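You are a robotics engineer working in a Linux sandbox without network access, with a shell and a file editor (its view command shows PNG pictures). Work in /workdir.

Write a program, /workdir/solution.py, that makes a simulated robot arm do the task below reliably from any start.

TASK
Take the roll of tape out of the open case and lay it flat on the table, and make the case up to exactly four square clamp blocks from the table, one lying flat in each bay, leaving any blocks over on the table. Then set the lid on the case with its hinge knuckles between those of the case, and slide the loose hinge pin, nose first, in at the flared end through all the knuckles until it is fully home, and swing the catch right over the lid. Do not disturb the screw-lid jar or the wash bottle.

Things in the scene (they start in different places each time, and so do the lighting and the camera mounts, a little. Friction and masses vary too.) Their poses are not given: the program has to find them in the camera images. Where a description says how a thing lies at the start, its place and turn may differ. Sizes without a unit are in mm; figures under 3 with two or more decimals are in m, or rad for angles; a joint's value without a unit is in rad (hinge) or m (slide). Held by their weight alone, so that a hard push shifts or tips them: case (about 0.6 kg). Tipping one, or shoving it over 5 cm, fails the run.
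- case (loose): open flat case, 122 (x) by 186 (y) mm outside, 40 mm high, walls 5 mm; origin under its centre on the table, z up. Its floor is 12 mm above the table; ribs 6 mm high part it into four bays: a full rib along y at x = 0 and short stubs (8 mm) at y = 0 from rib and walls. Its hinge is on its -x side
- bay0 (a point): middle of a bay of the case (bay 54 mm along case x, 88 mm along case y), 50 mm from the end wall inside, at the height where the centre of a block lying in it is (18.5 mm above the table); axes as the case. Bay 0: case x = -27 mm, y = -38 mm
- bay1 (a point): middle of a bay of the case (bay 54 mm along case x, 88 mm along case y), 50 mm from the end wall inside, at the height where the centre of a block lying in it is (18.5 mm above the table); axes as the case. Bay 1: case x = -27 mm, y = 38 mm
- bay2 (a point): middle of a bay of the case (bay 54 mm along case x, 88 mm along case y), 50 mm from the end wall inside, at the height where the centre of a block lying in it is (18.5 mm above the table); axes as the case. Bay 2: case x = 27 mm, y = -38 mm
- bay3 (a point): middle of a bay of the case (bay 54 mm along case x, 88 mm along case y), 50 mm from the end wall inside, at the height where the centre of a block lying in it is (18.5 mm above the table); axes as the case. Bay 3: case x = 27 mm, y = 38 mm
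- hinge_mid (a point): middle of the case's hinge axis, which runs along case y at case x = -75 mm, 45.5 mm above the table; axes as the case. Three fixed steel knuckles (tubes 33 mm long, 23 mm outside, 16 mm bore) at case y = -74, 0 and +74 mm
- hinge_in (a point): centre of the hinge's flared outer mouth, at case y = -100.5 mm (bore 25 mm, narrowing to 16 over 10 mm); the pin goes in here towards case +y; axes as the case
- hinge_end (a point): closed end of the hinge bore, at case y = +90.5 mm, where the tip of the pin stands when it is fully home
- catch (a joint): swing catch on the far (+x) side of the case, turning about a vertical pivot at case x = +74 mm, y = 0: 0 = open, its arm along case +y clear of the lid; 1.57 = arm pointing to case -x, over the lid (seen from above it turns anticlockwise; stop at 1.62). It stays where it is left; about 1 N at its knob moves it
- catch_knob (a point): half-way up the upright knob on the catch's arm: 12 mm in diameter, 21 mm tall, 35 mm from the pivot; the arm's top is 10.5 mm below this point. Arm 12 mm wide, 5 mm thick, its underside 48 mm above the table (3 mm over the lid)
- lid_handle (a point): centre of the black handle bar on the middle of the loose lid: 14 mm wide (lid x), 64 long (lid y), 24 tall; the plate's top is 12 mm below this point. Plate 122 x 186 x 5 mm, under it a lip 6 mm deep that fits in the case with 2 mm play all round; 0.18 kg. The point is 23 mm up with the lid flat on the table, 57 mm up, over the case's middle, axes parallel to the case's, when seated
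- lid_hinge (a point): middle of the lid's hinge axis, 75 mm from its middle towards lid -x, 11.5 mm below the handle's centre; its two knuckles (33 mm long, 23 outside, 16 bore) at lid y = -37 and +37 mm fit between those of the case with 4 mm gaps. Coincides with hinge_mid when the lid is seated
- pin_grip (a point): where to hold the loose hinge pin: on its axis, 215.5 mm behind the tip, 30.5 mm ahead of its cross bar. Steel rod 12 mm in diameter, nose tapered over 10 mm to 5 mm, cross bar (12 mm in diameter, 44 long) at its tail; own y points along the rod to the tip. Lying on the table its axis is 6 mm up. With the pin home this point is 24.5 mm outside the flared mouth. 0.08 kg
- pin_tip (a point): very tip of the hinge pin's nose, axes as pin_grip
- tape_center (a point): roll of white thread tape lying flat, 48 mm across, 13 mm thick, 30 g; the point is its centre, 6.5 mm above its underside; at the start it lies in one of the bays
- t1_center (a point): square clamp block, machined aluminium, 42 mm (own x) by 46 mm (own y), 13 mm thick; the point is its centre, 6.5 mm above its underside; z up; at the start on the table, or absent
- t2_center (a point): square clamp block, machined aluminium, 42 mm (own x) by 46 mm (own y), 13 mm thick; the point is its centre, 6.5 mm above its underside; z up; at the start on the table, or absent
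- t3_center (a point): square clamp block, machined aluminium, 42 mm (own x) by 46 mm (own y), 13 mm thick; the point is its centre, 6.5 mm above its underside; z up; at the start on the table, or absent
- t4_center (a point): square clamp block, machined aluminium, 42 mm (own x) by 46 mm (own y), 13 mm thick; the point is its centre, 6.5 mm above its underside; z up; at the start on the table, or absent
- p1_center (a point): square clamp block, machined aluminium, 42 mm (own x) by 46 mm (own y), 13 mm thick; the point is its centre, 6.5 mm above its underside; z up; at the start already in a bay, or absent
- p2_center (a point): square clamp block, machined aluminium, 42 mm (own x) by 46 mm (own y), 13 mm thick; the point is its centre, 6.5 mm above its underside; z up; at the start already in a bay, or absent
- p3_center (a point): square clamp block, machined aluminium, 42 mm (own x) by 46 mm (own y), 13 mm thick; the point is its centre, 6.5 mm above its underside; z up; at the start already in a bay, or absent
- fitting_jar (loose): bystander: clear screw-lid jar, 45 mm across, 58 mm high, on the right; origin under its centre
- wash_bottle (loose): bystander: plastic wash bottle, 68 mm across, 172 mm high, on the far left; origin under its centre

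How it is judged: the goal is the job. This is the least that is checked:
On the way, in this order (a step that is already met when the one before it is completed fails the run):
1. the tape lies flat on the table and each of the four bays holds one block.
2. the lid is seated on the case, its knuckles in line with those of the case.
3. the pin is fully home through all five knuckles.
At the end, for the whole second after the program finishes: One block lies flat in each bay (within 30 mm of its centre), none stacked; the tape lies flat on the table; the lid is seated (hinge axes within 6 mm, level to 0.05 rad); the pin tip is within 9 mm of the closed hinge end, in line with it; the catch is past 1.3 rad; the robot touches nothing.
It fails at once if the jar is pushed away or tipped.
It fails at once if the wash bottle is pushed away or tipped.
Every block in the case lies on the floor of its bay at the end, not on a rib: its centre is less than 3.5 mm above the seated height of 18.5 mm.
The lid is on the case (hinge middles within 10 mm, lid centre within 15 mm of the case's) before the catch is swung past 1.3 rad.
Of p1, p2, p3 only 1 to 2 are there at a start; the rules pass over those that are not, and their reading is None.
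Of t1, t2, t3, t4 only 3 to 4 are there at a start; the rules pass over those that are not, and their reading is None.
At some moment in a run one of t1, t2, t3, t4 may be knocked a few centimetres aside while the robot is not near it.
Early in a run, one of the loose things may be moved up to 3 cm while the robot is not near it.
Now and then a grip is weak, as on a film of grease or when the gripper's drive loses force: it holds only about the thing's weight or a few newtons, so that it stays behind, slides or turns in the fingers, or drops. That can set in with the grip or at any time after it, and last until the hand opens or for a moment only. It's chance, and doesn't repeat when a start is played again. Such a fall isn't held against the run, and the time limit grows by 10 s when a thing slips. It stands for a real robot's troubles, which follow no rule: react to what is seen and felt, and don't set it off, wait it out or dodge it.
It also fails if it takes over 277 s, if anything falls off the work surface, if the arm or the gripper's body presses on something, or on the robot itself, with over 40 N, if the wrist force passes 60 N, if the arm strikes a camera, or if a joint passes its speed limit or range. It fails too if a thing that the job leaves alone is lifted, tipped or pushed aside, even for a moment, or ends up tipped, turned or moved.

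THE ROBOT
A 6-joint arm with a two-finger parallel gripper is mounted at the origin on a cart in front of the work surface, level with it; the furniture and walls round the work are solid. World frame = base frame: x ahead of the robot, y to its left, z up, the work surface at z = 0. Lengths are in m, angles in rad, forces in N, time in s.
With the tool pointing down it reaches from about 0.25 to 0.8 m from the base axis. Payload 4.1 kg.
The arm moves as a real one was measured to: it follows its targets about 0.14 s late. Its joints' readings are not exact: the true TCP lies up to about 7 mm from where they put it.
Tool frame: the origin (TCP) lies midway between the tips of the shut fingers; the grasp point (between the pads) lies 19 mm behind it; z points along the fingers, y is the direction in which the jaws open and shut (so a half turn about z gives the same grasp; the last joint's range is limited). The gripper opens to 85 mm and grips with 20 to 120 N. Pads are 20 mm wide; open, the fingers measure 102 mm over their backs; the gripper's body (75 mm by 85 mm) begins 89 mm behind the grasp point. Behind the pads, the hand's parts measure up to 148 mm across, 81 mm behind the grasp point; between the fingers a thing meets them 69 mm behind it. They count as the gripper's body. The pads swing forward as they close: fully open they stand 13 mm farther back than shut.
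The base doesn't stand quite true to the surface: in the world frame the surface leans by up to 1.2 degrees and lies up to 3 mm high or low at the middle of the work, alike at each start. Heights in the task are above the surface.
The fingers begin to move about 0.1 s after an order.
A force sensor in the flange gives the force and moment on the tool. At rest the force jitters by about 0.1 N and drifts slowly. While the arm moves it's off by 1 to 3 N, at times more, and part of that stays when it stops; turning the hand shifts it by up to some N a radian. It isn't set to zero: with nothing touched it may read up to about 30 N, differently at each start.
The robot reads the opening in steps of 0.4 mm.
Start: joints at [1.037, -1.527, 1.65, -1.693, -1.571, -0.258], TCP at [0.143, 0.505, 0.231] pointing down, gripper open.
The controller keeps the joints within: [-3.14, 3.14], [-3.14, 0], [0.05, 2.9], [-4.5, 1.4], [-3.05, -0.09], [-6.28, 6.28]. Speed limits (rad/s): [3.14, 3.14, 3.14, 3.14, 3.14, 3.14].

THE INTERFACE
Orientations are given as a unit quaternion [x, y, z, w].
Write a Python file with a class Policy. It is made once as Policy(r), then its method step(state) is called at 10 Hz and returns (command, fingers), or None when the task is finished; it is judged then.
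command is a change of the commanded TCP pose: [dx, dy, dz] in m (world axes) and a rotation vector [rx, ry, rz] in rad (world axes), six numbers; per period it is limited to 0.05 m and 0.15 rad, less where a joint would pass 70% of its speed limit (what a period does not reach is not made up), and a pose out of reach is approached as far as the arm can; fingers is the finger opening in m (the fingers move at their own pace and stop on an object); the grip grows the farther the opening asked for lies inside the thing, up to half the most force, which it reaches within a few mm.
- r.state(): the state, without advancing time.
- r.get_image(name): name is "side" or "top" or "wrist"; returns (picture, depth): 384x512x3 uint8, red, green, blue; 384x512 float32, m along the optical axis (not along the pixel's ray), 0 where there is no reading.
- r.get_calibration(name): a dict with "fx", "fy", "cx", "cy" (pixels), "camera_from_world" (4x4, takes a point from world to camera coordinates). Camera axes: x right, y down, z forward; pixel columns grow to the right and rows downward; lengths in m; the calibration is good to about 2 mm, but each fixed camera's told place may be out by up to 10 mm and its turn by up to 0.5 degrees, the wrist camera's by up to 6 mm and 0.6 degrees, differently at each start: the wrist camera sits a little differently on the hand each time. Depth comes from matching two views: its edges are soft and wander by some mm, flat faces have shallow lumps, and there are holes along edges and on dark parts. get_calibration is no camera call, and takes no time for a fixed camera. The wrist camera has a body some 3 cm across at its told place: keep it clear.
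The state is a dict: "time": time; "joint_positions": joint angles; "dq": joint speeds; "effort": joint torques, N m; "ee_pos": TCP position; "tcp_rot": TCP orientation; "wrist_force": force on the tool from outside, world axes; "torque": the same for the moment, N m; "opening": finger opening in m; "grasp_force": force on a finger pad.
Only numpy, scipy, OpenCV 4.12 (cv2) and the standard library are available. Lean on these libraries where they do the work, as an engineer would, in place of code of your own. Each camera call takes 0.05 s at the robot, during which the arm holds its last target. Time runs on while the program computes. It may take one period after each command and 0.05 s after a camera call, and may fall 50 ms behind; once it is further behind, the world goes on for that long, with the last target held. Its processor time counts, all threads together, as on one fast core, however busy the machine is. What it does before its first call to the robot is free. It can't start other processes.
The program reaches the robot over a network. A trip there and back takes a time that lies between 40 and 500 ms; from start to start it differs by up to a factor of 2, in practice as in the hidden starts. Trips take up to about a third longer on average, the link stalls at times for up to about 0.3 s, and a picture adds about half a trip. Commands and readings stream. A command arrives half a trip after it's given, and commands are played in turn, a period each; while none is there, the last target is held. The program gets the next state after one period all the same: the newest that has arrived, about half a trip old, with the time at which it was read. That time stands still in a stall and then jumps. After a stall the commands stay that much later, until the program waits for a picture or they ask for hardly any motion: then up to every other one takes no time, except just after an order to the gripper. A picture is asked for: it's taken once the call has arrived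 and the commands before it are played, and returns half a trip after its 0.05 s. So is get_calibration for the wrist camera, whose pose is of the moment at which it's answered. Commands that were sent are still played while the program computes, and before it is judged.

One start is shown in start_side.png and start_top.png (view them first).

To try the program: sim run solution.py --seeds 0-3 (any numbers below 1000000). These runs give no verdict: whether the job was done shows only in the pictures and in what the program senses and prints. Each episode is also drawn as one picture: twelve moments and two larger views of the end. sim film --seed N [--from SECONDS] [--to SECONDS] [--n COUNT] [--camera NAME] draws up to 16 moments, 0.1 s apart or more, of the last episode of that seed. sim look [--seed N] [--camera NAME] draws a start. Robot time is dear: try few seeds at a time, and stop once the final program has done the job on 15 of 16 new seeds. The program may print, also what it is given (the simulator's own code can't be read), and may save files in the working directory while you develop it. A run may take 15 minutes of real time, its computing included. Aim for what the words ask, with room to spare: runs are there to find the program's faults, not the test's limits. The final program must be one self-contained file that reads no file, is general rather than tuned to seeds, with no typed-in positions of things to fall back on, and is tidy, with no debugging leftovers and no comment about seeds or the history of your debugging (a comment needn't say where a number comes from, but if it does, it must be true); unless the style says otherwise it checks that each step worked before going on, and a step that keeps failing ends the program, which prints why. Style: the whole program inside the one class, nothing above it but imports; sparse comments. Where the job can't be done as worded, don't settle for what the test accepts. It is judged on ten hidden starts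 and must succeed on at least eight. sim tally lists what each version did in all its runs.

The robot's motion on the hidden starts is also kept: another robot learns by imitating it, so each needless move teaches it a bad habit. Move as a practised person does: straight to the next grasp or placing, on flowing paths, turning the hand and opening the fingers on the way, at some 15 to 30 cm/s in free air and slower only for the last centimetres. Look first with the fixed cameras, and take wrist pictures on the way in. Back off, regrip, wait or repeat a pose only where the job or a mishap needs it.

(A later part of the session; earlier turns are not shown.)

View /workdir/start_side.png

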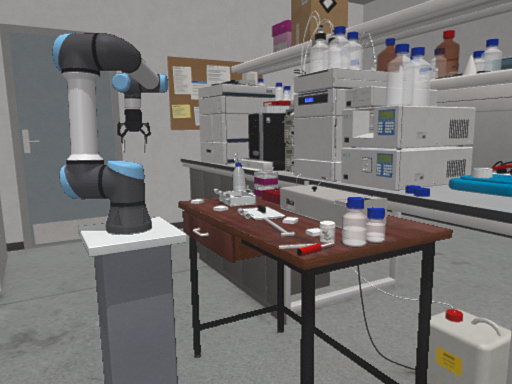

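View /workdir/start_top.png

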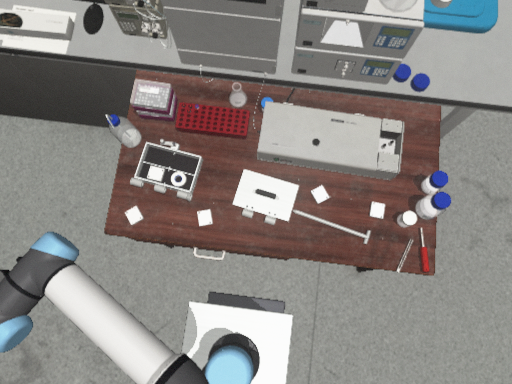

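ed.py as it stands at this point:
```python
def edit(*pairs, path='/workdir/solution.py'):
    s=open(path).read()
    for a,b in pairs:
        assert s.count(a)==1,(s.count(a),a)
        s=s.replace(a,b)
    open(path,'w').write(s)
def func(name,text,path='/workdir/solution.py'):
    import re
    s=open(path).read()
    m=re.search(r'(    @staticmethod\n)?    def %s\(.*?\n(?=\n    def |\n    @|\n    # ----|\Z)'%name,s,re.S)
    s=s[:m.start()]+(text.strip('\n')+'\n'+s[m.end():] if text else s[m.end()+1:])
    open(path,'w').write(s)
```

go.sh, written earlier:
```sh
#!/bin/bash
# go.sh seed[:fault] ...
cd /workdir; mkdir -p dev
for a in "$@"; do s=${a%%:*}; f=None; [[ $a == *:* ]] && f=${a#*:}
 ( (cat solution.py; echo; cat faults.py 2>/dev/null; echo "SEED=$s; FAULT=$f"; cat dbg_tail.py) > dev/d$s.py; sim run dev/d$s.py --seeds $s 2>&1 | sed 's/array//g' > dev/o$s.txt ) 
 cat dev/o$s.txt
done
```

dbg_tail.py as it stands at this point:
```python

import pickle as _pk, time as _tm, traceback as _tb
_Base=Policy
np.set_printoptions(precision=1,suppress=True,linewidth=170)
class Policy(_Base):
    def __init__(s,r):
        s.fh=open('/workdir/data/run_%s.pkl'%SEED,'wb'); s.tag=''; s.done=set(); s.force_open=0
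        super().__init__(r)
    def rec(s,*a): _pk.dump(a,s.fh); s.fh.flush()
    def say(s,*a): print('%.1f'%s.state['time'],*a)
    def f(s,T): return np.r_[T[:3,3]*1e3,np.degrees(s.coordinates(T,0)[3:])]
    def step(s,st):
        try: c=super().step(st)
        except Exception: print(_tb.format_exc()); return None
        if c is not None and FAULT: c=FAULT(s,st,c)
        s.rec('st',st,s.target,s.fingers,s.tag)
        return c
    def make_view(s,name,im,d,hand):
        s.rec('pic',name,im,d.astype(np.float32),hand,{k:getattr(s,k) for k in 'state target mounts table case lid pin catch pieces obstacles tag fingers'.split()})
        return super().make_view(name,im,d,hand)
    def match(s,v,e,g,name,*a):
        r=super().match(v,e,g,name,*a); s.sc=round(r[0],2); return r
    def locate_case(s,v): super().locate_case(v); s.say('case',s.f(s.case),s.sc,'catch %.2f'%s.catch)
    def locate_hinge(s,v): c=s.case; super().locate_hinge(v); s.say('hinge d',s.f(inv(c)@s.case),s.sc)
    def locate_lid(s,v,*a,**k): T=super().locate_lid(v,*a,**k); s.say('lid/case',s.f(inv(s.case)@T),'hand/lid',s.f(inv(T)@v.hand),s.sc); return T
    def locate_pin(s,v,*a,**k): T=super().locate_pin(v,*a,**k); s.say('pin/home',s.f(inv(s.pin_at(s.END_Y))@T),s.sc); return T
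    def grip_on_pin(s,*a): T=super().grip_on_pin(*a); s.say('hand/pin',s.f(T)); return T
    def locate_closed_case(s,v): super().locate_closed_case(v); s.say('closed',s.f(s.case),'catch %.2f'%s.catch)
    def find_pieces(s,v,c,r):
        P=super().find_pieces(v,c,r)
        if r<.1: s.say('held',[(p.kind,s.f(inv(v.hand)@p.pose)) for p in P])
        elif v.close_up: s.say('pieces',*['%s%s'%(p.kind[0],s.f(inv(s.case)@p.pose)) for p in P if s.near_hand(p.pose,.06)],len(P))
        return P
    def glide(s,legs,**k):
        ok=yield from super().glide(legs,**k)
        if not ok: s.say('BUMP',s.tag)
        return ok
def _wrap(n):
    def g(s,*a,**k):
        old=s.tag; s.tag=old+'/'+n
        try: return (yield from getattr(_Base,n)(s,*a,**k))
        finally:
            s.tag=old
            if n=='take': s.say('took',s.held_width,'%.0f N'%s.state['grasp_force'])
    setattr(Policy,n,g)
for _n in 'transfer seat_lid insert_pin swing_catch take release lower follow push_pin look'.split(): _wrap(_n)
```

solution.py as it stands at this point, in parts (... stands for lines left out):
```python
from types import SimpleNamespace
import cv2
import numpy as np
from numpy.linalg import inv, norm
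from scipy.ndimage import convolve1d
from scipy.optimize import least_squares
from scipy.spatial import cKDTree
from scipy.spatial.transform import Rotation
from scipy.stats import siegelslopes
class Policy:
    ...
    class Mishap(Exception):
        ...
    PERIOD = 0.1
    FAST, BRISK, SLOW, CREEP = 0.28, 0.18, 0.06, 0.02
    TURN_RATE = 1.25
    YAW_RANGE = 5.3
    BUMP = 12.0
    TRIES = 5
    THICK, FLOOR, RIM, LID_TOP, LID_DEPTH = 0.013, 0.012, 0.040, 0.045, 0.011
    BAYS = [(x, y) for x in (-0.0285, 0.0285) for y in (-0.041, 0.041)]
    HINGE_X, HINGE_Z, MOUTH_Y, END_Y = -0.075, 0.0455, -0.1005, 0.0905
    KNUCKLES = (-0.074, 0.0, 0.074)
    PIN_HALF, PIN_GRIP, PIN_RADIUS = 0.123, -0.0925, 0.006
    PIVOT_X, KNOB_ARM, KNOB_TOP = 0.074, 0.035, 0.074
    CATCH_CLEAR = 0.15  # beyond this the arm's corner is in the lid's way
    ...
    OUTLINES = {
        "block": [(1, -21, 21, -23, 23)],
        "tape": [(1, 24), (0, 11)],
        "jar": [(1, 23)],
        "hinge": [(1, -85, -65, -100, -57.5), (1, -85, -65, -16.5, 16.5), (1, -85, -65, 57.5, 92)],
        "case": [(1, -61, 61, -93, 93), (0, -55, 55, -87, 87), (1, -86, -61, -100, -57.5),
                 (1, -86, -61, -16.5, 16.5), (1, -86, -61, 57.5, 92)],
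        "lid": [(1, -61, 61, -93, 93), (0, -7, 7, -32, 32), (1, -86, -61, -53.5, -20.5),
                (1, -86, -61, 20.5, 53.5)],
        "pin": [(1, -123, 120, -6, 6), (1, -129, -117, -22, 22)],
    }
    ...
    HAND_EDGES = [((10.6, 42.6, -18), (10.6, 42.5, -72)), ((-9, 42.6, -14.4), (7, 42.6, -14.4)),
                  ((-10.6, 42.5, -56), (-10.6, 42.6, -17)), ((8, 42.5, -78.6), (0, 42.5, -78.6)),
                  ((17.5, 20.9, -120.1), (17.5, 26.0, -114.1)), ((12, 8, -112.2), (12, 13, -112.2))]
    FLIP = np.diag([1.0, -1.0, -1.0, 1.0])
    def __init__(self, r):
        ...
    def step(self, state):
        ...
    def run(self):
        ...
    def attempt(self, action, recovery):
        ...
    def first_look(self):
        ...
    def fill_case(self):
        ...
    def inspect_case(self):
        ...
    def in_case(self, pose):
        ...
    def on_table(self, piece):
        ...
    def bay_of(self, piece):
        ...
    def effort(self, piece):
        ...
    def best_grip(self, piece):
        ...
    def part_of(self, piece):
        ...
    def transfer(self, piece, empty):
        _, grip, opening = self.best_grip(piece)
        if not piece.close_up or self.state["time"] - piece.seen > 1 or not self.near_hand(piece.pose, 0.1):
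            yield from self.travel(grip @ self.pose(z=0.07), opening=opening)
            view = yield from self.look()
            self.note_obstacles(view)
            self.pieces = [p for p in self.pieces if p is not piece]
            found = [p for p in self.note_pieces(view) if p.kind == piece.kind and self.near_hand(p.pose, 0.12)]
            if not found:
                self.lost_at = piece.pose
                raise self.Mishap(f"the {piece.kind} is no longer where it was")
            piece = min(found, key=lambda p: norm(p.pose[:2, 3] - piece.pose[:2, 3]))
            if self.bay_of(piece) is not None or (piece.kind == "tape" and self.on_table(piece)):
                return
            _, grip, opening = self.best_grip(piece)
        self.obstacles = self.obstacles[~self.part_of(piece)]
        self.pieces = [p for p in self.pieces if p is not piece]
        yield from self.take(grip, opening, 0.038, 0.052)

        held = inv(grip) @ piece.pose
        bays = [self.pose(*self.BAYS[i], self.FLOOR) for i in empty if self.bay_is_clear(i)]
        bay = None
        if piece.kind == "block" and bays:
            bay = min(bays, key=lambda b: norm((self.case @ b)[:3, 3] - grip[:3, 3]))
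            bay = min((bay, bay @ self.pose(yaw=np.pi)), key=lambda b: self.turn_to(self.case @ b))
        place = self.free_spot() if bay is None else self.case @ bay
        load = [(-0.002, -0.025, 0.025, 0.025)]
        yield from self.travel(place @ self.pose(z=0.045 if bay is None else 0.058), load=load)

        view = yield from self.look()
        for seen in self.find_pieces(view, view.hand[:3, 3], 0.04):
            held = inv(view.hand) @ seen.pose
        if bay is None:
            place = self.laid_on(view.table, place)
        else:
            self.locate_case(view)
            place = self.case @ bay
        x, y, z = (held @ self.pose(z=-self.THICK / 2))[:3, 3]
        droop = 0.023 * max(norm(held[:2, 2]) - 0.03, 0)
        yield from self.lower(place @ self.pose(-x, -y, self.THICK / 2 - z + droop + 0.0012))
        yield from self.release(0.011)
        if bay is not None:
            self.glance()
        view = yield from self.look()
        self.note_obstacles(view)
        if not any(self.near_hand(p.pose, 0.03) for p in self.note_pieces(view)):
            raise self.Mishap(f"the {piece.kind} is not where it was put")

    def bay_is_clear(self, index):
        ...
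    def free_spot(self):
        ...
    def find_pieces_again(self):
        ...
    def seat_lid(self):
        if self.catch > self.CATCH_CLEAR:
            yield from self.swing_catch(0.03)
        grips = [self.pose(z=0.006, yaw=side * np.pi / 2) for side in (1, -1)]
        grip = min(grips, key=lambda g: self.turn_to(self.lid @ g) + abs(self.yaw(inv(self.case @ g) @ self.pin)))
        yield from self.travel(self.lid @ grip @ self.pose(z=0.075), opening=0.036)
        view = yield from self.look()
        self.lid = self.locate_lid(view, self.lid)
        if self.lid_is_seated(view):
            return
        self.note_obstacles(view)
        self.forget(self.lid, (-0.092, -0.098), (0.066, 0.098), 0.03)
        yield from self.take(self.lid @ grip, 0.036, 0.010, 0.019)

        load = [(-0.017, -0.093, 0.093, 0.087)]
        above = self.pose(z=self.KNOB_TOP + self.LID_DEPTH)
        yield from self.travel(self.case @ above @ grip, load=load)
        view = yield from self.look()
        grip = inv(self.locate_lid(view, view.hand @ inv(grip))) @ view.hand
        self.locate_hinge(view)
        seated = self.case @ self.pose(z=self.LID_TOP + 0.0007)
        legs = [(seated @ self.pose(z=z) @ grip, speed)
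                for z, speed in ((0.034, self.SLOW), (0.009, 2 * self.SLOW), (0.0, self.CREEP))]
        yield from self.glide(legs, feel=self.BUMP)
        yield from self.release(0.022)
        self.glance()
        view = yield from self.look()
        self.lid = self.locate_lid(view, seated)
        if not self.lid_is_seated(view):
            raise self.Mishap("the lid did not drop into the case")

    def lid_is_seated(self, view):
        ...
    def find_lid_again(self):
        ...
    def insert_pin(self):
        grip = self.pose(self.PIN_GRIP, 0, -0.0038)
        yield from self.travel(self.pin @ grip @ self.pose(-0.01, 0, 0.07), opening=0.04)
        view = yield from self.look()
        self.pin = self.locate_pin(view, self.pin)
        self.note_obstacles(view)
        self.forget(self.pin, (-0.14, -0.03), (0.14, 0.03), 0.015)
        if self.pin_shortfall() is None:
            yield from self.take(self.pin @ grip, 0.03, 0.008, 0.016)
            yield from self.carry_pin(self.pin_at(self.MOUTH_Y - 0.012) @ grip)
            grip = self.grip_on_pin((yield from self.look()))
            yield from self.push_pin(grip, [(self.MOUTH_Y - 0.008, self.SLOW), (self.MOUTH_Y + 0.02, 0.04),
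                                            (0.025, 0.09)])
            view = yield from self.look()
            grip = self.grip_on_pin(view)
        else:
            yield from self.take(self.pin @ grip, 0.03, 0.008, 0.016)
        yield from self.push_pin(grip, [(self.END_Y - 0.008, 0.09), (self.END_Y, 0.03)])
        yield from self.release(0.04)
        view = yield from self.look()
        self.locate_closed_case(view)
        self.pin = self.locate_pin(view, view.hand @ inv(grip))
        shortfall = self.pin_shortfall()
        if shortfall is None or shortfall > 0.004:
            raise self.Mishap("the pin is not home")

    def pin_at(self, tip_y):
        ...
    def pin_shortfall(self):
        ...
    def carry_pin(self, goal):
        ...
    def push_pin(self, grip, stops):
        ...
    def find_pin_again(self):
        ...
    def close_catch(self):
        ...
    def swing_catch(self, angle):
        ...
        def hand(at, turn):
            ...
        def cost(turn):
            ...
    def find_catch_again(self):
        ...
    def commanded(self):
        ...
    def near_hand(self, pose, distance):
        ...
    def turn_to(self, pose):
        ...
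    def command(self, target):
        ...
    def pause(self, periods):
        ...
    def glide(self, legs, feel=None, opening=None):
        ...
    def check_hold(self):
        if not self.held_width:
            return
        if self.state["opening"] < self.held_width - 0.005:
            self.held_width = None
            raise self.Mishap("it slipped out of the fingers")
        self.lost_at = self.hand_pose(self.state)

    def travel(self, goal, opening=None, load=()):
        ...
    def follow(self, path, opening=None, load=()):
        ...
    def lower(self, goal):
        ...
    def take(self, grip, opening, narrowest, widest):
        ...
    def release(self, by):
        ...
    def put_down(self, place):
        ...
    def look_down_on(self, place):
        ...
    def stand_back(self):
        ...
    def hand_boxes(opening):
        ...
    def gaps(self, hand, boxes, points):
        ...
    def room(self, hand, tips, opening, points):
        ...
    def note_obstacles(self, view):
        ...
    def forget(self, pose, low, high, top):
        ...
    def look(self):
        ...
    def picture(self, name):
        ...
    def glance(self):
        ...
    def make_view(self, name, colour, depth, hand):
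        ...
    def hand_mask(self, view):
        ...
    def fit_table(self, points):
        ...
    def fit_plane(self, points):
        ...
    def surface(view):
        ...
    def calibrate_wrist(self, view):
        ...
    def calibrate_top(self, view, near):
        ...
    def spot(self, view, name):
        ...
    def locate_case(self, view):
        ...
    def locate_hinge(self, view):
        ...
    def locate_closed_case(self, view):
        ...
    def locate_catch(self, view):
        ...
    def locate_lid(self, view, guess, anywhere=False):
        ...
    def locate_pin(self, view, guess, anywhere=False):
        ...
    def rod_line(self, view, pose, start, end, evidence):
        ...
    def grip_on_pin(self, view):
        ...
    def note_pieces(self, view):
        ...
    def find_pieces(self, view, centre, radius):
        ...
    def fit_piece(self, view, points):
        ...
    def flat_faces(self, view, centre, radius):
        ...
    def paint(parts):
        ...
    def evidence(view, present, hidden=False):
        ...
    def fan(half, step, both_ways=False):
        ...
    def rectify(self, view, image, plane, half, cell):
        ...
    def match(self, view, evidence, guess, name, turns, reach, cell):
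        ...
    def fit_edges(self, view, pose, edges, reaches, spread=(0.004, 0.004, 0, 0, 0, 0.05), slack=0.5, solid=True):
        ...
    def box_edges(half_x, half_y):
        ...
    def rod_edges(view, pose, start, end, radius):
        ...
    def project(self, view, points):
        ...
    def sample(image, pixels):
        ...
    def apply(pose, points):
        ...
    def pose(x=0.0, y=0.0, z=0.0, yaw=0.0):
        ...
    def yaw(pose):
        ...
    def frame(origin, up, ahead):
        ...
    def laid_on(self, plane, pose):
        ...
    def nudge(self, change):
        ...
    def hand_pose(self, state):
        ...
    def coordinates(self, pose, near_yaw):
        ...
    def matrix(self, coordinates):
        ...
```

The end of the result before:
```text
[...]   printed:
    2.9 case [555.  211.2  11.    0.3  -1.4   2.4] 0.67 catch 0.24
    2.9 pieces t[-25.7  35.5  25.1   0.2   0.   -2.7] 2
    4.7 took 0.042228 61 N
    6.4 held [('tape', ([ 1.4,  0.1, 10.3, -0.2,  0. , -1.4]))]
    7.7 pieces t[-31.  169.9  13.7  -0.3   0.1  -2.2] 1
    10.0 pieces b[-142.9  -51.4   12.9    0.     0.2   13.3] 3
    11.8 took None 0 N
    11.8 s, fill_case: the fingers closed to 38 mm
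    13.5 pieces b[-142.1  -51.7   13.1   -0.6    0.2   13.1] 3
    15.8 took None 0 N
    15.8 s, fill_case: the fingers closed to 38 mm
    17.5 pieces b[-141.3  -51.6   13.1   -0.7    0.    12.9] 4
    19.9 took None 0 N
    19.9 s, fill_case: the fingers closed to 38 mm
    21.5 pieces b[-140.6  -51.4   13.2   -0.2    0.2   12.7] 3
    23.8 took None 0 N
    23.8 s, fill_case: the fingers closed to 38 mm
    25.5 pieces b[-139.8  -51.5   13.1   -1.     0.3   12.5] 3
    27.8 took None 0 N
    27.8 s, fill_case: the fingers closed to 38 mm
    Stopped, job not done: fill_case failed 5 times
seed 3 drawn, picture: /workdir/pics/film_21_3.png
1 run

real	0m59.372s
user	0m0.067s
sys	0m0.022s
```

```bash
cd /workdir; cat > lg.py <<'E'
import pickle,sys,numpy as np,cv2
np.set_printoptions(precision=1,suppress=True,linewidth=190)
def load(s):
    f=open('/workdir/data/run_%s.pkl'%s,'rb');o=[]
    while True:
        try:o.append(pickle.load(f))
        except Exception:return o
if __name__=='__main__':
    L=load(sys.argv[2]);a,b=map(float,sys.argv[3:5])
    if sys.argv[1]=='st':
        S=[x for x in L if x[0]=='st' and a<=x[1]['time']<=b];f0=S[0][1]['wrist_force'];t0=S[0][1]['torque']
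        for _,st,tg,f,tag in S: print('%.2f'%st['time'],st['ee_pos']*1e3,tg[:3]*1e3,'%.0f'%np.degrees(tg[5]),'F',st['wrist_force']-f0,'cNm',((st['torque']-t0)*100).round(),'%.1f %.1f %.0f'%(f*1e3,st['opening']*1e3,st['grasp_force']),tag.split('/')[-1])
    else:
        ims=[]
        for x in L:
            if x[0]=='pic' and a<=x[5]['state']['time']<=b:
                im=x[2][...,::-1].copy();cv2.putText(im,'%.1f'%x[5]['state']['time'],(5,20),0,.7,(0,255,0),2);ims.append(im)
        n=3 if len(ims)<10 else 4
        while len(ims)%n: ims.append(ims[0]*0)
        cv2.imwrite('a.png',np.vstack([np.hstack(ims[i:i+n]) for i in range(0,len(ims),n)]))
E
python3 lg.py st 3 2.3 12.2; python3 lg.py pic 3 2 16
```

View /workdir/a.png

```text
2.37 [454.7 264.3 159.1] [504.6 224.9 141. ] 2 F [0. 0. 0.] cNm [0. 0. 0.] 63.0 63.0 0 follow
2.47 [474.2 249.  153.3] [509.2 221.3 137.8] 1 F [-1.2 -1.9  0.2] cNm [-4. -3. -0.] 63.0 63.0 0 follow
2.57 [490.6 236.1 147.2] [510.1 220.6 136.9] 1 F [-2.  -2.4 -0.6] cNm [-6. -5.  0.] 63.0 63.0 0 follow
2.67 [501.6 227.3 142. ] [510.1 220.6 136.9] 1 F [ 0.1 -1.6 -3.1] cNm [-8. -8.  1.] 63.0 63.0 0 look
2.77 [507.3 222.7 138.8] [510.5 221.2 135.6] 1 F [-0.6 -2.6 -0.6] cNm [-5. -6.  0.] 63.0 63.0 0 lower
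3.14 [510.1 220.6 136.9] [512.1 223.6 130.5] 1 F [-1.  -2.  -0.6] cNm [-1.  2.  1.] 63.0 63.0 0 lower
3.23 [510.2 220.8 136.7] [515.1 228.3 120.2] 1 F [-1.  -2.5 -0.4] cNm [0. 0. 0.] 63.0 63.0 0 lower
3.33 [510.9 221.6 135. ] [519.2 234.5 106. ] 2 F [-1.  -3.1  0.1] cNm [-3.  2.  1.] 63.0 63.0 0 lower
3.43 [512.5 224.  129.8] [522.9 240.1  90.1] 2 F [-2.4 -2.3  1. ] cNm [-4.  3.  1.] 63.0 63.0 0 lower
3.54 [515.7 228.7 119.2] [525.3 243.6  73.5] 2 F [-2.1 -1.1  0.3] cNm [-4.  3.  1.] 63.0 63.0 0 lower
3.64 [519.4 234.3 105.8] [526.6 245.   57.1] 2 F [-0.6 -2.8  0.8] cNm [-2.  2.  0.] 63.0 63.0 0 lower
3.74 [522.7 239.4  90.3] [527.1 245.4  42.6] 2 F [-0.3 -1.5  1.5] cNm [1. 1. 1.] 63.0 63.0 0 lower
3.84 [525.1 242.8  74. ] [527.3 245.4  32.1] 2 F [-0.8 -1.9 -0.1] cNm [2. 1. 1.] 63.0 63.0 0 lower
3.94 [526.4 244.6  58. ] [527.5 245.5  26.4] 2 F [-1.  -0.7  0.6] cNm [2. 2. 2.] 63.0 63.0 0 lower
4.04 [527.  245.2  44. ] [527.5 245.5  24.1] 2 F [-0.4 -3.  -0.3] cNm [-1.  5. -1.] 63.0 63.0 0 lower
4.13 [527.2 245.4  34.5] [527.6 245.5  23.7] 2 F [-0.4 -2.2 -1.1] cNm [-1.  2.  1.] 63.0 63.0 0 lower
4.24 [527.4 245.4  27.8] [527.6 245.5  23.7] 2 F [-0.4 -1.9 -0.6] cNm [-1.  3.  1.] 30.0 63.0 0 take
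4.34 [527.4 245.4  24.9] [527.6 245.5  23.7] 2 F [-1.5 -2.6 -0.6] cNm [-1.  4.  1.] 30.0 63.0 0 take
4.44 [527.5 245.5  23.9] [527.6 245.5  23.7] 2 F [-1.6 -2.2 -0. ] cNm [-2.  4.  1.] 30.0 60.6 0 take
4.54 [527.6 245.5  23.7] [527.6 245.5  23.7] 2 F [-6.5 -2.5 17.9] cNm [-29. 128.   1.] 30.0 46.1 13 take
4.64 [528.2 245.6  24.6] [527.6 245.5  23.7] 2 F [-3.8 -2.6 11.8] cNm [-19.  65.   2.] 30.0 42.2 61 take
4.74 [528.2 245.6  24.6] [527.6 245.5  25.1] 2 F [-3.5 -2.6 11.9] cNm [-18.  63.   2.] 30.0 42.2 61 follow
4.84 [528.2 245.6  24.6] [527.6 245.5  30.8] 2 F [-3.6 -2.4 11.8] cNm [-17.  65.   1.] 30.0 42.2 61 follow
4.94 [528.  245.6  24.7] [527.6 245.5  42.3] 2 F [-0.8 -1.8  2.1] cNm [  3. -17.   1.] 30.0 42.2 60 follow
5.04 [527.5 245.5  26. ] [527.5 246.6  57.4] 2 F [-0.7 -1.9 -1.6] cNm [-1.  6.  0.] 30.0 42.2 61 follow
5.14 [527.4 245.4  31.6] [527.  252.3  71.1] 2 F [-0.7 -1.9 -1.5] cNm [-1.  4.  1.] 30.0 42.2 61 follow
5.24 [527.5 245.7  42.1] [525.9 265.8  79.8] 2 F [-0.4 -3.3 -0.4] cNm [-3.  3.  1.] 30.0 42.2 61 follow
5.34 [527.5 247.5  55.6] [524.3 287.   83.6] 2 F [-1.2 -2.5 -0.9] cNm [-6.  4.  0.] 30.0 42.2 61 follow
5.44 [527.2 253.7  68.5] [522.3 311.9  83. ] 2 F [-0.4 -3.   0.5] cNm [-12.   2.   1.] 30.0 42.2 61 follow
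5.54 [526.3 266.5  77.5] [520.4 336.   77.6] 2 F [ 0.4 -3.1 -2.1] cNm [-12.   2.   2.] 30.0 42.2 61 follow
5.64 [524.9 286.   82. ] [518.8 356.4  68.9] 2 F [-0.6 -3.5  0.4] cNm [-8.  3. -0.] 30.0 42.2 61 follow
5.74 [523.1 309.3  81.9] [517.6 370.5  60.9] 2 F [-1.5 -1.2  0.7] cNm [-2.  3.  0.] 30.0 42.2 61 follow
5.83 [521.4 330.6  77.9] [517.1 377.7  56.9] 2 F [-1.  -2.2 -0.7] cNm [4. 5. 0.] 30.0 42.2 61 follow
5.93 [519.5 351.   70.5] [516.9 379.5  56. ] 2 F [-0.8 -0.3  0.4] cNm [ 7.  3. -1.] 30.0 42.2 61 follow
6.04 [517.9 366.9  62.6] [516.9 379.5  56. ] 2 F [-1.6 -2.4  0.1] cNm [10.  5.  1.] 30.0 42.2 61 look
6.14 [517.1 375.1  58.2] [516.9 379.5  56. ] 2 F [-1.1 -2.3 -0.8] cNm [8. 4. 1.] 30.0 42.2 61 look
6.23 [516.9 378.3  56.5] [516.8 379.5  54.8] 2 F [-1.7 -2.2 -0.4] cNm [4. 3. 1.] 30.0 42.2 61 lower
6.52 [516.9 379.5  55.9] [516.6 379.5  50. ] 2 F [-1.  -2.4 -0.1] cNm [0. 5. 1.] 30.0 42.2 61 lower
6.61 [516.9 379.5  55.7] [516.4 379.5  41. ] 2 F [-0.6 -2.   0.1] cNm [-0.  2. -1.] 30.0 42.2 61 lower
6.72 [516.9 379.6  53.9] [516.3 379.6  30.5] 2 F [-0.9 -1.7 -0. ] cNm [-1.  2.  1.] 30.0 42.2 61 lower
6.82 [516.7 379.6  48.9] [516.4 379.6  22.3] 2 F [-1.1 -2.3  0.1] cNm [-0.  3.  1.] 30.0 42.2 61 lower
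6.92 [516.5 379.6  40.6] [516.5 379.6  17.9] 2 F [ 0.  -2.2 -0. ] cNm [1. 4. 2.] 30.0 42.2 61 lower
7.02 [516.4 379.6  31.2] [516.5 379.7  16.1] 2 F [-0.2 -2.8 -0. ] cNm [-2.  2.  1.] 30.0 42.2 61 lower
7.12 [516.3 379.6  23.5] [516.6 379.7  15.7] 2 F [-0.1 -1.8 -1.6] cNm [-2.  4. -1.] 30.0 42.2 61 lower
7.22 [516.4 379.6  18.9] [516.6 379.7  15.7] 2 F [-0.4 -2.  -1.3] cNm [0. 2. 2.] 53.2 42.2 61 release
7.32 [516.4 379.6  16.7] [516.6 379.7  15.7] 2 F [-1.4 -2.  -0.9] cNm [-1.  2.  2.] 53.2 42.2 61 release
7.42 [516.5 379.6  15.9] [516.6 379.7  15.7] 2 F [-1.3 -1.9 -0.7] cNm [-2.  4. -0.] 53.2 43.8 42 release
7.52 [516.5 379.6  15.8] [516.6 379.7  17.1] 2 F [-1.2 -2.1 -0.5] cNm [-1.  3.  0.] 53.2 53.2 0 follow
7.89 [516.6 379.6  15.7] [516.6 379.7  22.7] 2 F [-1.3 -1.9 -0.5] cNm [-1.  5.  2.] 53.2 53.2 0 follow
8.00 [516.5 379.6  16. ] [516.1 378.8  34.5] 2 F [-1.5 -2.  -0.4] cNm [-2.  4.  2.] 53.2 53.2 0 follow
8.10 [516.5 379.6  18.2] [514.3 375.3  51.5] 1 F [-0.9 -2.1 -0.9] cNm [-2.  3.  1.] 53.2 53.2 0 follow
8.20 [516.3 379.4  24.2] [510.2 367.2  69.2] -2 F [-2.  -2.7 -1.7] cNm [-0.  4.  0.] 63.0 53.2 0 follow
8.30 [515.7 378.   35.7] [503.5 354.   82.3] -7 F [-2.  -1.4  0.6] cNm [1. 2. 1.] 63.0 53.2 0 follow
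8.40 [513.8 374.   51.5] [494.9 337.1  88.9] -12 F [-1.5 -3.9  0.3] cNm [3. 1. 1.] 63.0 55.5 0 follow
8.50 [509.7 365.8  67.7] [485.3 318.3  90.5] -19 F [ 0.  -1.7  0.4] cNm [5. 0. 1.] 63.0 63.0 0 follow
8.60 [503.4 353.   80.3] [475.4 298.9  90.6] -26 F [-0.2 -1.2  0.9] cNm [4. 1. 2.] 63.0 63.0 0 follow
8.70 [495.1 336.7  87.3] [465.6 279.6  90.6] -32 F [-0.6 -1.4  0.1] cNm [2. 2. 2.] 63.0 63.0 0 follow
8.79 [486.6 319.9  89.8] [455.7 260.3  90.6] -39 F [-1.7 -2.  -0.1] cNm [-1.  4.  5.] 63.0 63.0 0 follow
8.90 [476.  299.2  90.6] [445.9 241.   90.1] -46 F [-0.7 -3.9 -1.5] cNm [-0.  4.  3.] 63.0 63.0 0 follow
9.00 [466.2 279.9  90.8] [436.1 221.6  88.6] -52 F [-0.  -3.9 -0.7] cNm [-3.  5.  5.] 63.0 63.0 0 follow
9.10 [456.4 260.5  90.7] [426.3 202.5  86.1] -59 F [ 0.6 -2.1 -0.7] cNm [-4.  4.  5.] 63.0 63.0 0 follow
9.20 [447.  242.1  90.1] [417.5 185.2  83.3] -65 F [-1.8 -2.6  0.4] cNm [-1.  5.  5.] 63.0 63.0 0 follow
9.30 [437.4 223.3  88.7] [411.2 172.9  81. ] -69 F [-2.9 -4.2  1.4] cNm [-3.  4.  6.] 63.0 63.0 0 follow
9.39 [428.7 206.2  86.7] [408.2 166.9  79.8] -71 F [-3.9 -4.4 -0.4] cNm [-5.  7.  6.] 63.0 63.0 0 follow
9.50 [419.3 188.   83.9] [407.4 165.4  79.3] -72 F [-1.8 -5.3  1.5] cNm [-10.   9.   6.] 63.0 63.0 0 follow
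9.60 [413.  175.9  81.7] [407.4 165.4  79.3] -72 F [-3.5 -3.9  0.6] cNm [-12.  10.   6.] 63.0 63.0 0 look
9.69 [409.6 169.4  80.3] [407.4 165.4  79.3] -72 F [-3.6 -4.3  0.3] cNm [-11.  11.   6.] 63.0 63.0 0 look
9.80 [408.  166.4  79.7] [407.9 164.5  78.5] -72 F [-3.4 -3.  -0.3] cNm [-4.  9.  7.] 55.0 63.0 0 lower
10.13 [407.4 165.4  79.4] [409.2 161.7  74.5] -73 F [-3.4 -2.9  0. ] cNm [-3.  6.  6.] 55.0 63.0 0 lower
10.23 [407.6 165.2  79.1] [411.2 157.9  65.6] -73 F [-3.2 -3.4 -0.4] cNm [-3.  7.  7.] 55.0 60.6 0 lower
10.33 [408.2 164.   77.7] [412.8 154.9  52.3] -74 F [-3.9 -3.4 -0.1] cNm [-1.  9.  7.] 55.0 55.1 0 lower
10.43 [409.6 161.4  73.2] [413.6 153.9  37.4] -74 F [-5.1 -3.1 -0.4] cNm [-1.  9.  5.] 55.0 55.1 0 lower
10.53 [411.4 158.2  64.4] [414.  153.9  24.4] -74 F [-3.3 -2.8  0.7] cNm [-3.  6.  6.] 55.0 55.1 0 lower
10.63 [412.9 155.6  51.9] [414.2 153.9  15.4] -74 F [-4.1 -3.8 -1.1] cNm [-7.  6.  6.] 55.0 55.1 0 lower
10.73 [413.6 154.3  38.7] [414.3 153.9  10.5] -74 F [-2.1 -3.  -1.3] cNm [-6.  5.  6.] 55.0 55.1 0 lower
10.83 [413.9 154.   26.6] [414.4 153.9   8.5] -74 F [-4.5 -2.  -0.4] cNm [-3.  7.  6.] 55.0 55.1 0 lower
10.93 [414.1 153.9  17.5] [414.4 153.9   8.1] -74 F [-3.4 -3.3  0.1] cNm [-2.  7.  6.] 55.0 55.1 0 lower
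11.03 [414.2 153.9  11.9] [414.4 153.9   8.1] -74 F [-3.5 -3.4 -0.6] cNm [-3.  7.  6.] 30.0 55.1 0 take
11.08 [414.2 153.9  10.4] [414.4 153.9   8.1] -74 F [-3.1 -2.7 -1.2] cNm [-4.  7.  7.] 30.0 55.1 0 take
11.23 [414.3 153.9   8.4] [414.4 153.9   8.1] -74 F [-3.5 -3.5 -0.1] cNm [-2.  6.  7.] 30.0 53.6 0 take
11.33 [414.5 153.9   8.3] [414.4 153.9   8.1] -74 F [-9.7 -4.1 28.8] cNm [-29. 200.   6.] 30.0 39.5 35 take
11.43 [415.1 154.    8.8] [414.4 153.9   8.1] -74 F [-6.4 -3.2 15.6] cNm [-11. 107.   8.] 30.0 37.9 59 take
11.53 [415.1 154.    8.8] [414.4 153.9   8.1] -74 F [-6.4 -3.3 15.5] cNm [-12. 111.   6.] 55.0 37.9 59 release
11.63 [415.1 154.    8.9] [414.4 153.9   8.1] -74 F [-6.7 -3.2 15.8] cNm [-11. 110.   7.] 55.0 37.9 59 release
11.73 [415.  154.    8.8] [414.4 153.9   8.1] -74 F [-3.6 -2.7 -1.4] cNm [-1. 14.  7.] 55.0 39.5 39 release
11.82 [414.4 153.9   8.2] [414.3 153.9   9.6] -74 F [-3.5 -3.2 -0.5] cNm [-3.  8.  7.] 55.0 52.4 0 
11.93 [414.4 153.9   8.1] [414.2 153.9  15.5] -74 F [-3.2 -3.3 -0.6] cNm [-2.  8.  7.] 55.0 55.1 0 
12.03 [414.3 153.9   8.3] [413.9 153.9  27.4] -74 F [-3.6 -3.3 -0.7] cNm [-3.  8.  6.] 55.0 55.1 0 
12.12 [414.2 153.9  10.1] [413.5 153.8  43.7] -74 F [-3.2 -2.9 -0.9] cNm [-2.  6.  6.] 55.0 55.1 0
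```

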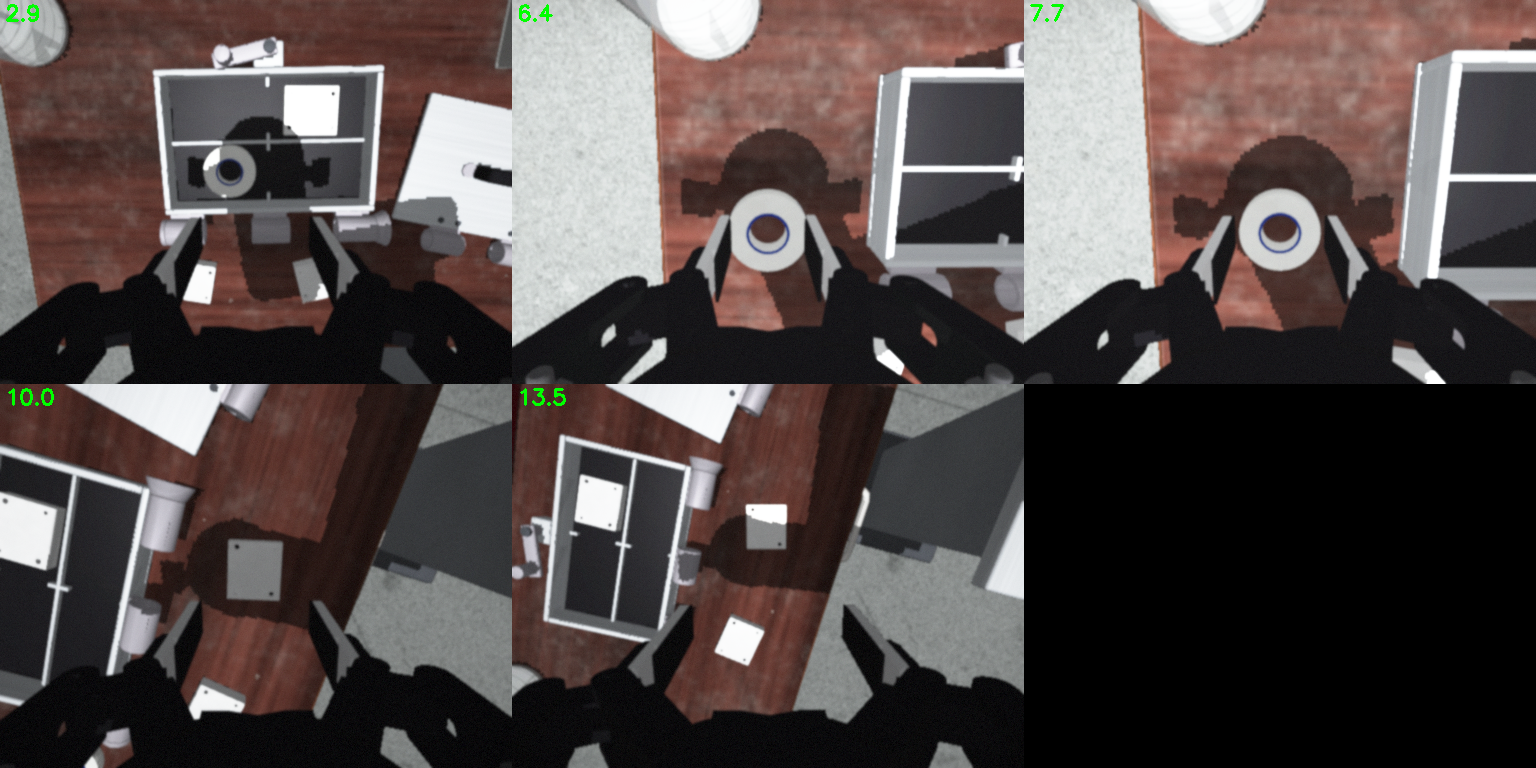

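```bash
cd /workdir; cat > e2.py <<'E'
from ed import *
func('take','''
    def take(self, grip, opening, width):
        self.fingers = opening
        self.lost_at = grip
        if not (yield from self.lower(grip)):
            raise self.Mishap("the fingers met something on the way down")
        self.fingers = width - 0.012
        for count in range(15):
            before = self.state
            # Wide-set pads swing forward as they squeeze: give way upwards.
            give = 0.0005 if width > 0.03 and count < 2 else 0
            yield self.command(self.target + (0, 0, give, 0, 0, 0))
            still = self.state["time"] > before["time"] and before["opening"] - self.state["opening"] < 0.002
            if still and self.state["grasp_force"] > 0:
                break
        closed = self.state["opening"]
        if not width - 0.009 < closed < width + 0.005:
            yield from self.release(max(opening - closed, 0.008))
            raise self.Mishap(f"the fingers closed to {closed * 1000:.0f} mm")
        self.held_width = closed
''')
s=open('solution.py').read()
s=s.replace('0.03, 0.008, 0.016)','0.03, 0.012)').replace('0.036, 0.010, 0.019)','0.036, 0.014)').replace('0.038, 0.052)','0.044)').replace('self.release(0.011)','self.release(0.016)')
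s=s.replace('if self.state["opening"] < self.held_width - 0.005:','if self.state["opening"] < self.fingers + 0.002:')
open('solution.py','w').write(s)
E
python3 e2.py; ./go.sh 3
```

```text
seed 3: ran (79.38 s, 0.98 s of it while the program computed)
  peaks (forces smoothed over 0.04 s; joint_speed as a share of its limit): {'wrist_N': 15.54, 'joint_speed': 0.5}
  printed:
    2.9 case [555.  211.2  11.    0.3  -1.4   2.4] 0.65 catch 0.24
    2.9 pieces t[-25.7  35.5  25.   -0.1   0.3  -2.4] 2
    4.7 took 0.042228 61 N
    5.2 s, fill_case: it slipped out of the fingers
    6.5 case [555.8 211.   10.9   0.3  -1.4   2.4] 0.77 catch 0.24
    6.5 pieces t[-25.8  35.2  25.1  -0.1   0.1  -2.6] 3
    8.6 took 0.042228 61 N
    10.3 held [('tape', ([ 0.8,  0.1,  9.9, -0.1,  0.1, -1.9]))]
    11.6 pieces t[-41.1 159.8  13.7   0.    0.1  -2.5] 1
    13.9 pieces b[-143.7  -51.2   13.    -0.1   -0.2   13.3] 3
    15.3 took 0.037536 60 N
    17.7 held []
    17.7 case [554.4 210.4  10.2   0.2  -1.4   2.2] 0.47 catch 0.24
    19.2 pieces b[ 26.6 -36.9  24.8  -0.1  -0.2  -1.2] 1
    19.2 s, fill_case: the block is not where it was put
    20.9 case [554.7 210.2  10.3   0.2  -1.4   2.3] 0.82 catch 0.24
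    20.9 pieces b[-29.1 -41.3  25.   -0.6   0.4  -0.3] 3
    23.2 pieces b[ -31.2 -413.9   10.8   -0.4    0.4   14.2] 2
    24.7 took 0.041446000000000004 62 N
    27.3 held [('block', ([ 0.5, -5.3, 10.2,  0.3,  0.1, -0.6]))]
    27.3 case [555.5 211.1  10.8   0.3  -1.4   2.3] 0.48 catch 0.23
    28.9 pieces b[-28.5  46.2  24.8   0.1  -0.1  -0. ] 4
    30.5 pieces b[-140.6   82.8   13.9    0.5    0.    79. ] 3
    31.9 took 0.041446000000000004 61 N
    33.9 held [('block', ([ 0.2,  0.2,  3.2,  0.2, -2.4, -1. ]))]
    33.9 case [555.4 210.8  10.8   0.3  -1.5   2.3] 0.33 catch 0.23
    35.3 pieces b[28.  40.7 24.5  0.  -0.2 -0.1] 2
    37.5 took 0.005865 61 N
    41.3 lid/case [ -41.5 -229.     9.6   -0.1    0.2  -12.6] hand/lid [-4.8 13.5 85.  -0.1  0.6 88.5] 0.73
    42.8 took 0.009775 62 N
    45.2 lid/case [-0.5 -0.7 85.3 -0.1  0.  -0.1] hand/lid [ 0.3  0.2  6.7  0.1  0.  90.1] 0.55
    45.2 hinge d [ 0.8 -1.  -0.1  0.   0.1 -0.1] 0.28
    47.0 lid/case [-0.   0.1 44.4  0.   0.1  0.1] hand/lid [ 0.3  0.1  8.   0.1 -0.  89.9] 0.46
    47.0 hinge d [-0.3  0.3 -0.5  0.   0.  -0. ] 0.49
    50.0 pin/home [-433.8   61.2  -41.1    0.6    0.4    3.1] 0.74
    51.5 took 0.005865 62 N
    53.3 hand/pin [-92.5   0.1  -2.8  -0.   -0.1  -0.2]
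    56.0 hand/pin [-92.5  -0.   -2.5   0.    0.2  -0.2]
    58.0 lid/case [-1.6  0.1 44.1 -0.1  0.1  0.1] hand/lid [ -73.6 -125.    -1.5   -0.1   -0.1   89.7] 0.32
    58.0 closed [554.1 210.3   9.4   0.2  -1.3   2.2] catch 0.00
    58.0 s, g: the pin is not where it should be
    62.2 s, g: the pin is not in sight
    67.5 s, g: the pin is not in sight
    72.8 s, g: the pin is not in sight
    78.0 s, g: the pin is not in sight
    Stopped, job not done: g failed 5 times
seed 3 drawn, picture: /workdir/pics/film_22_3.png
1 run
```

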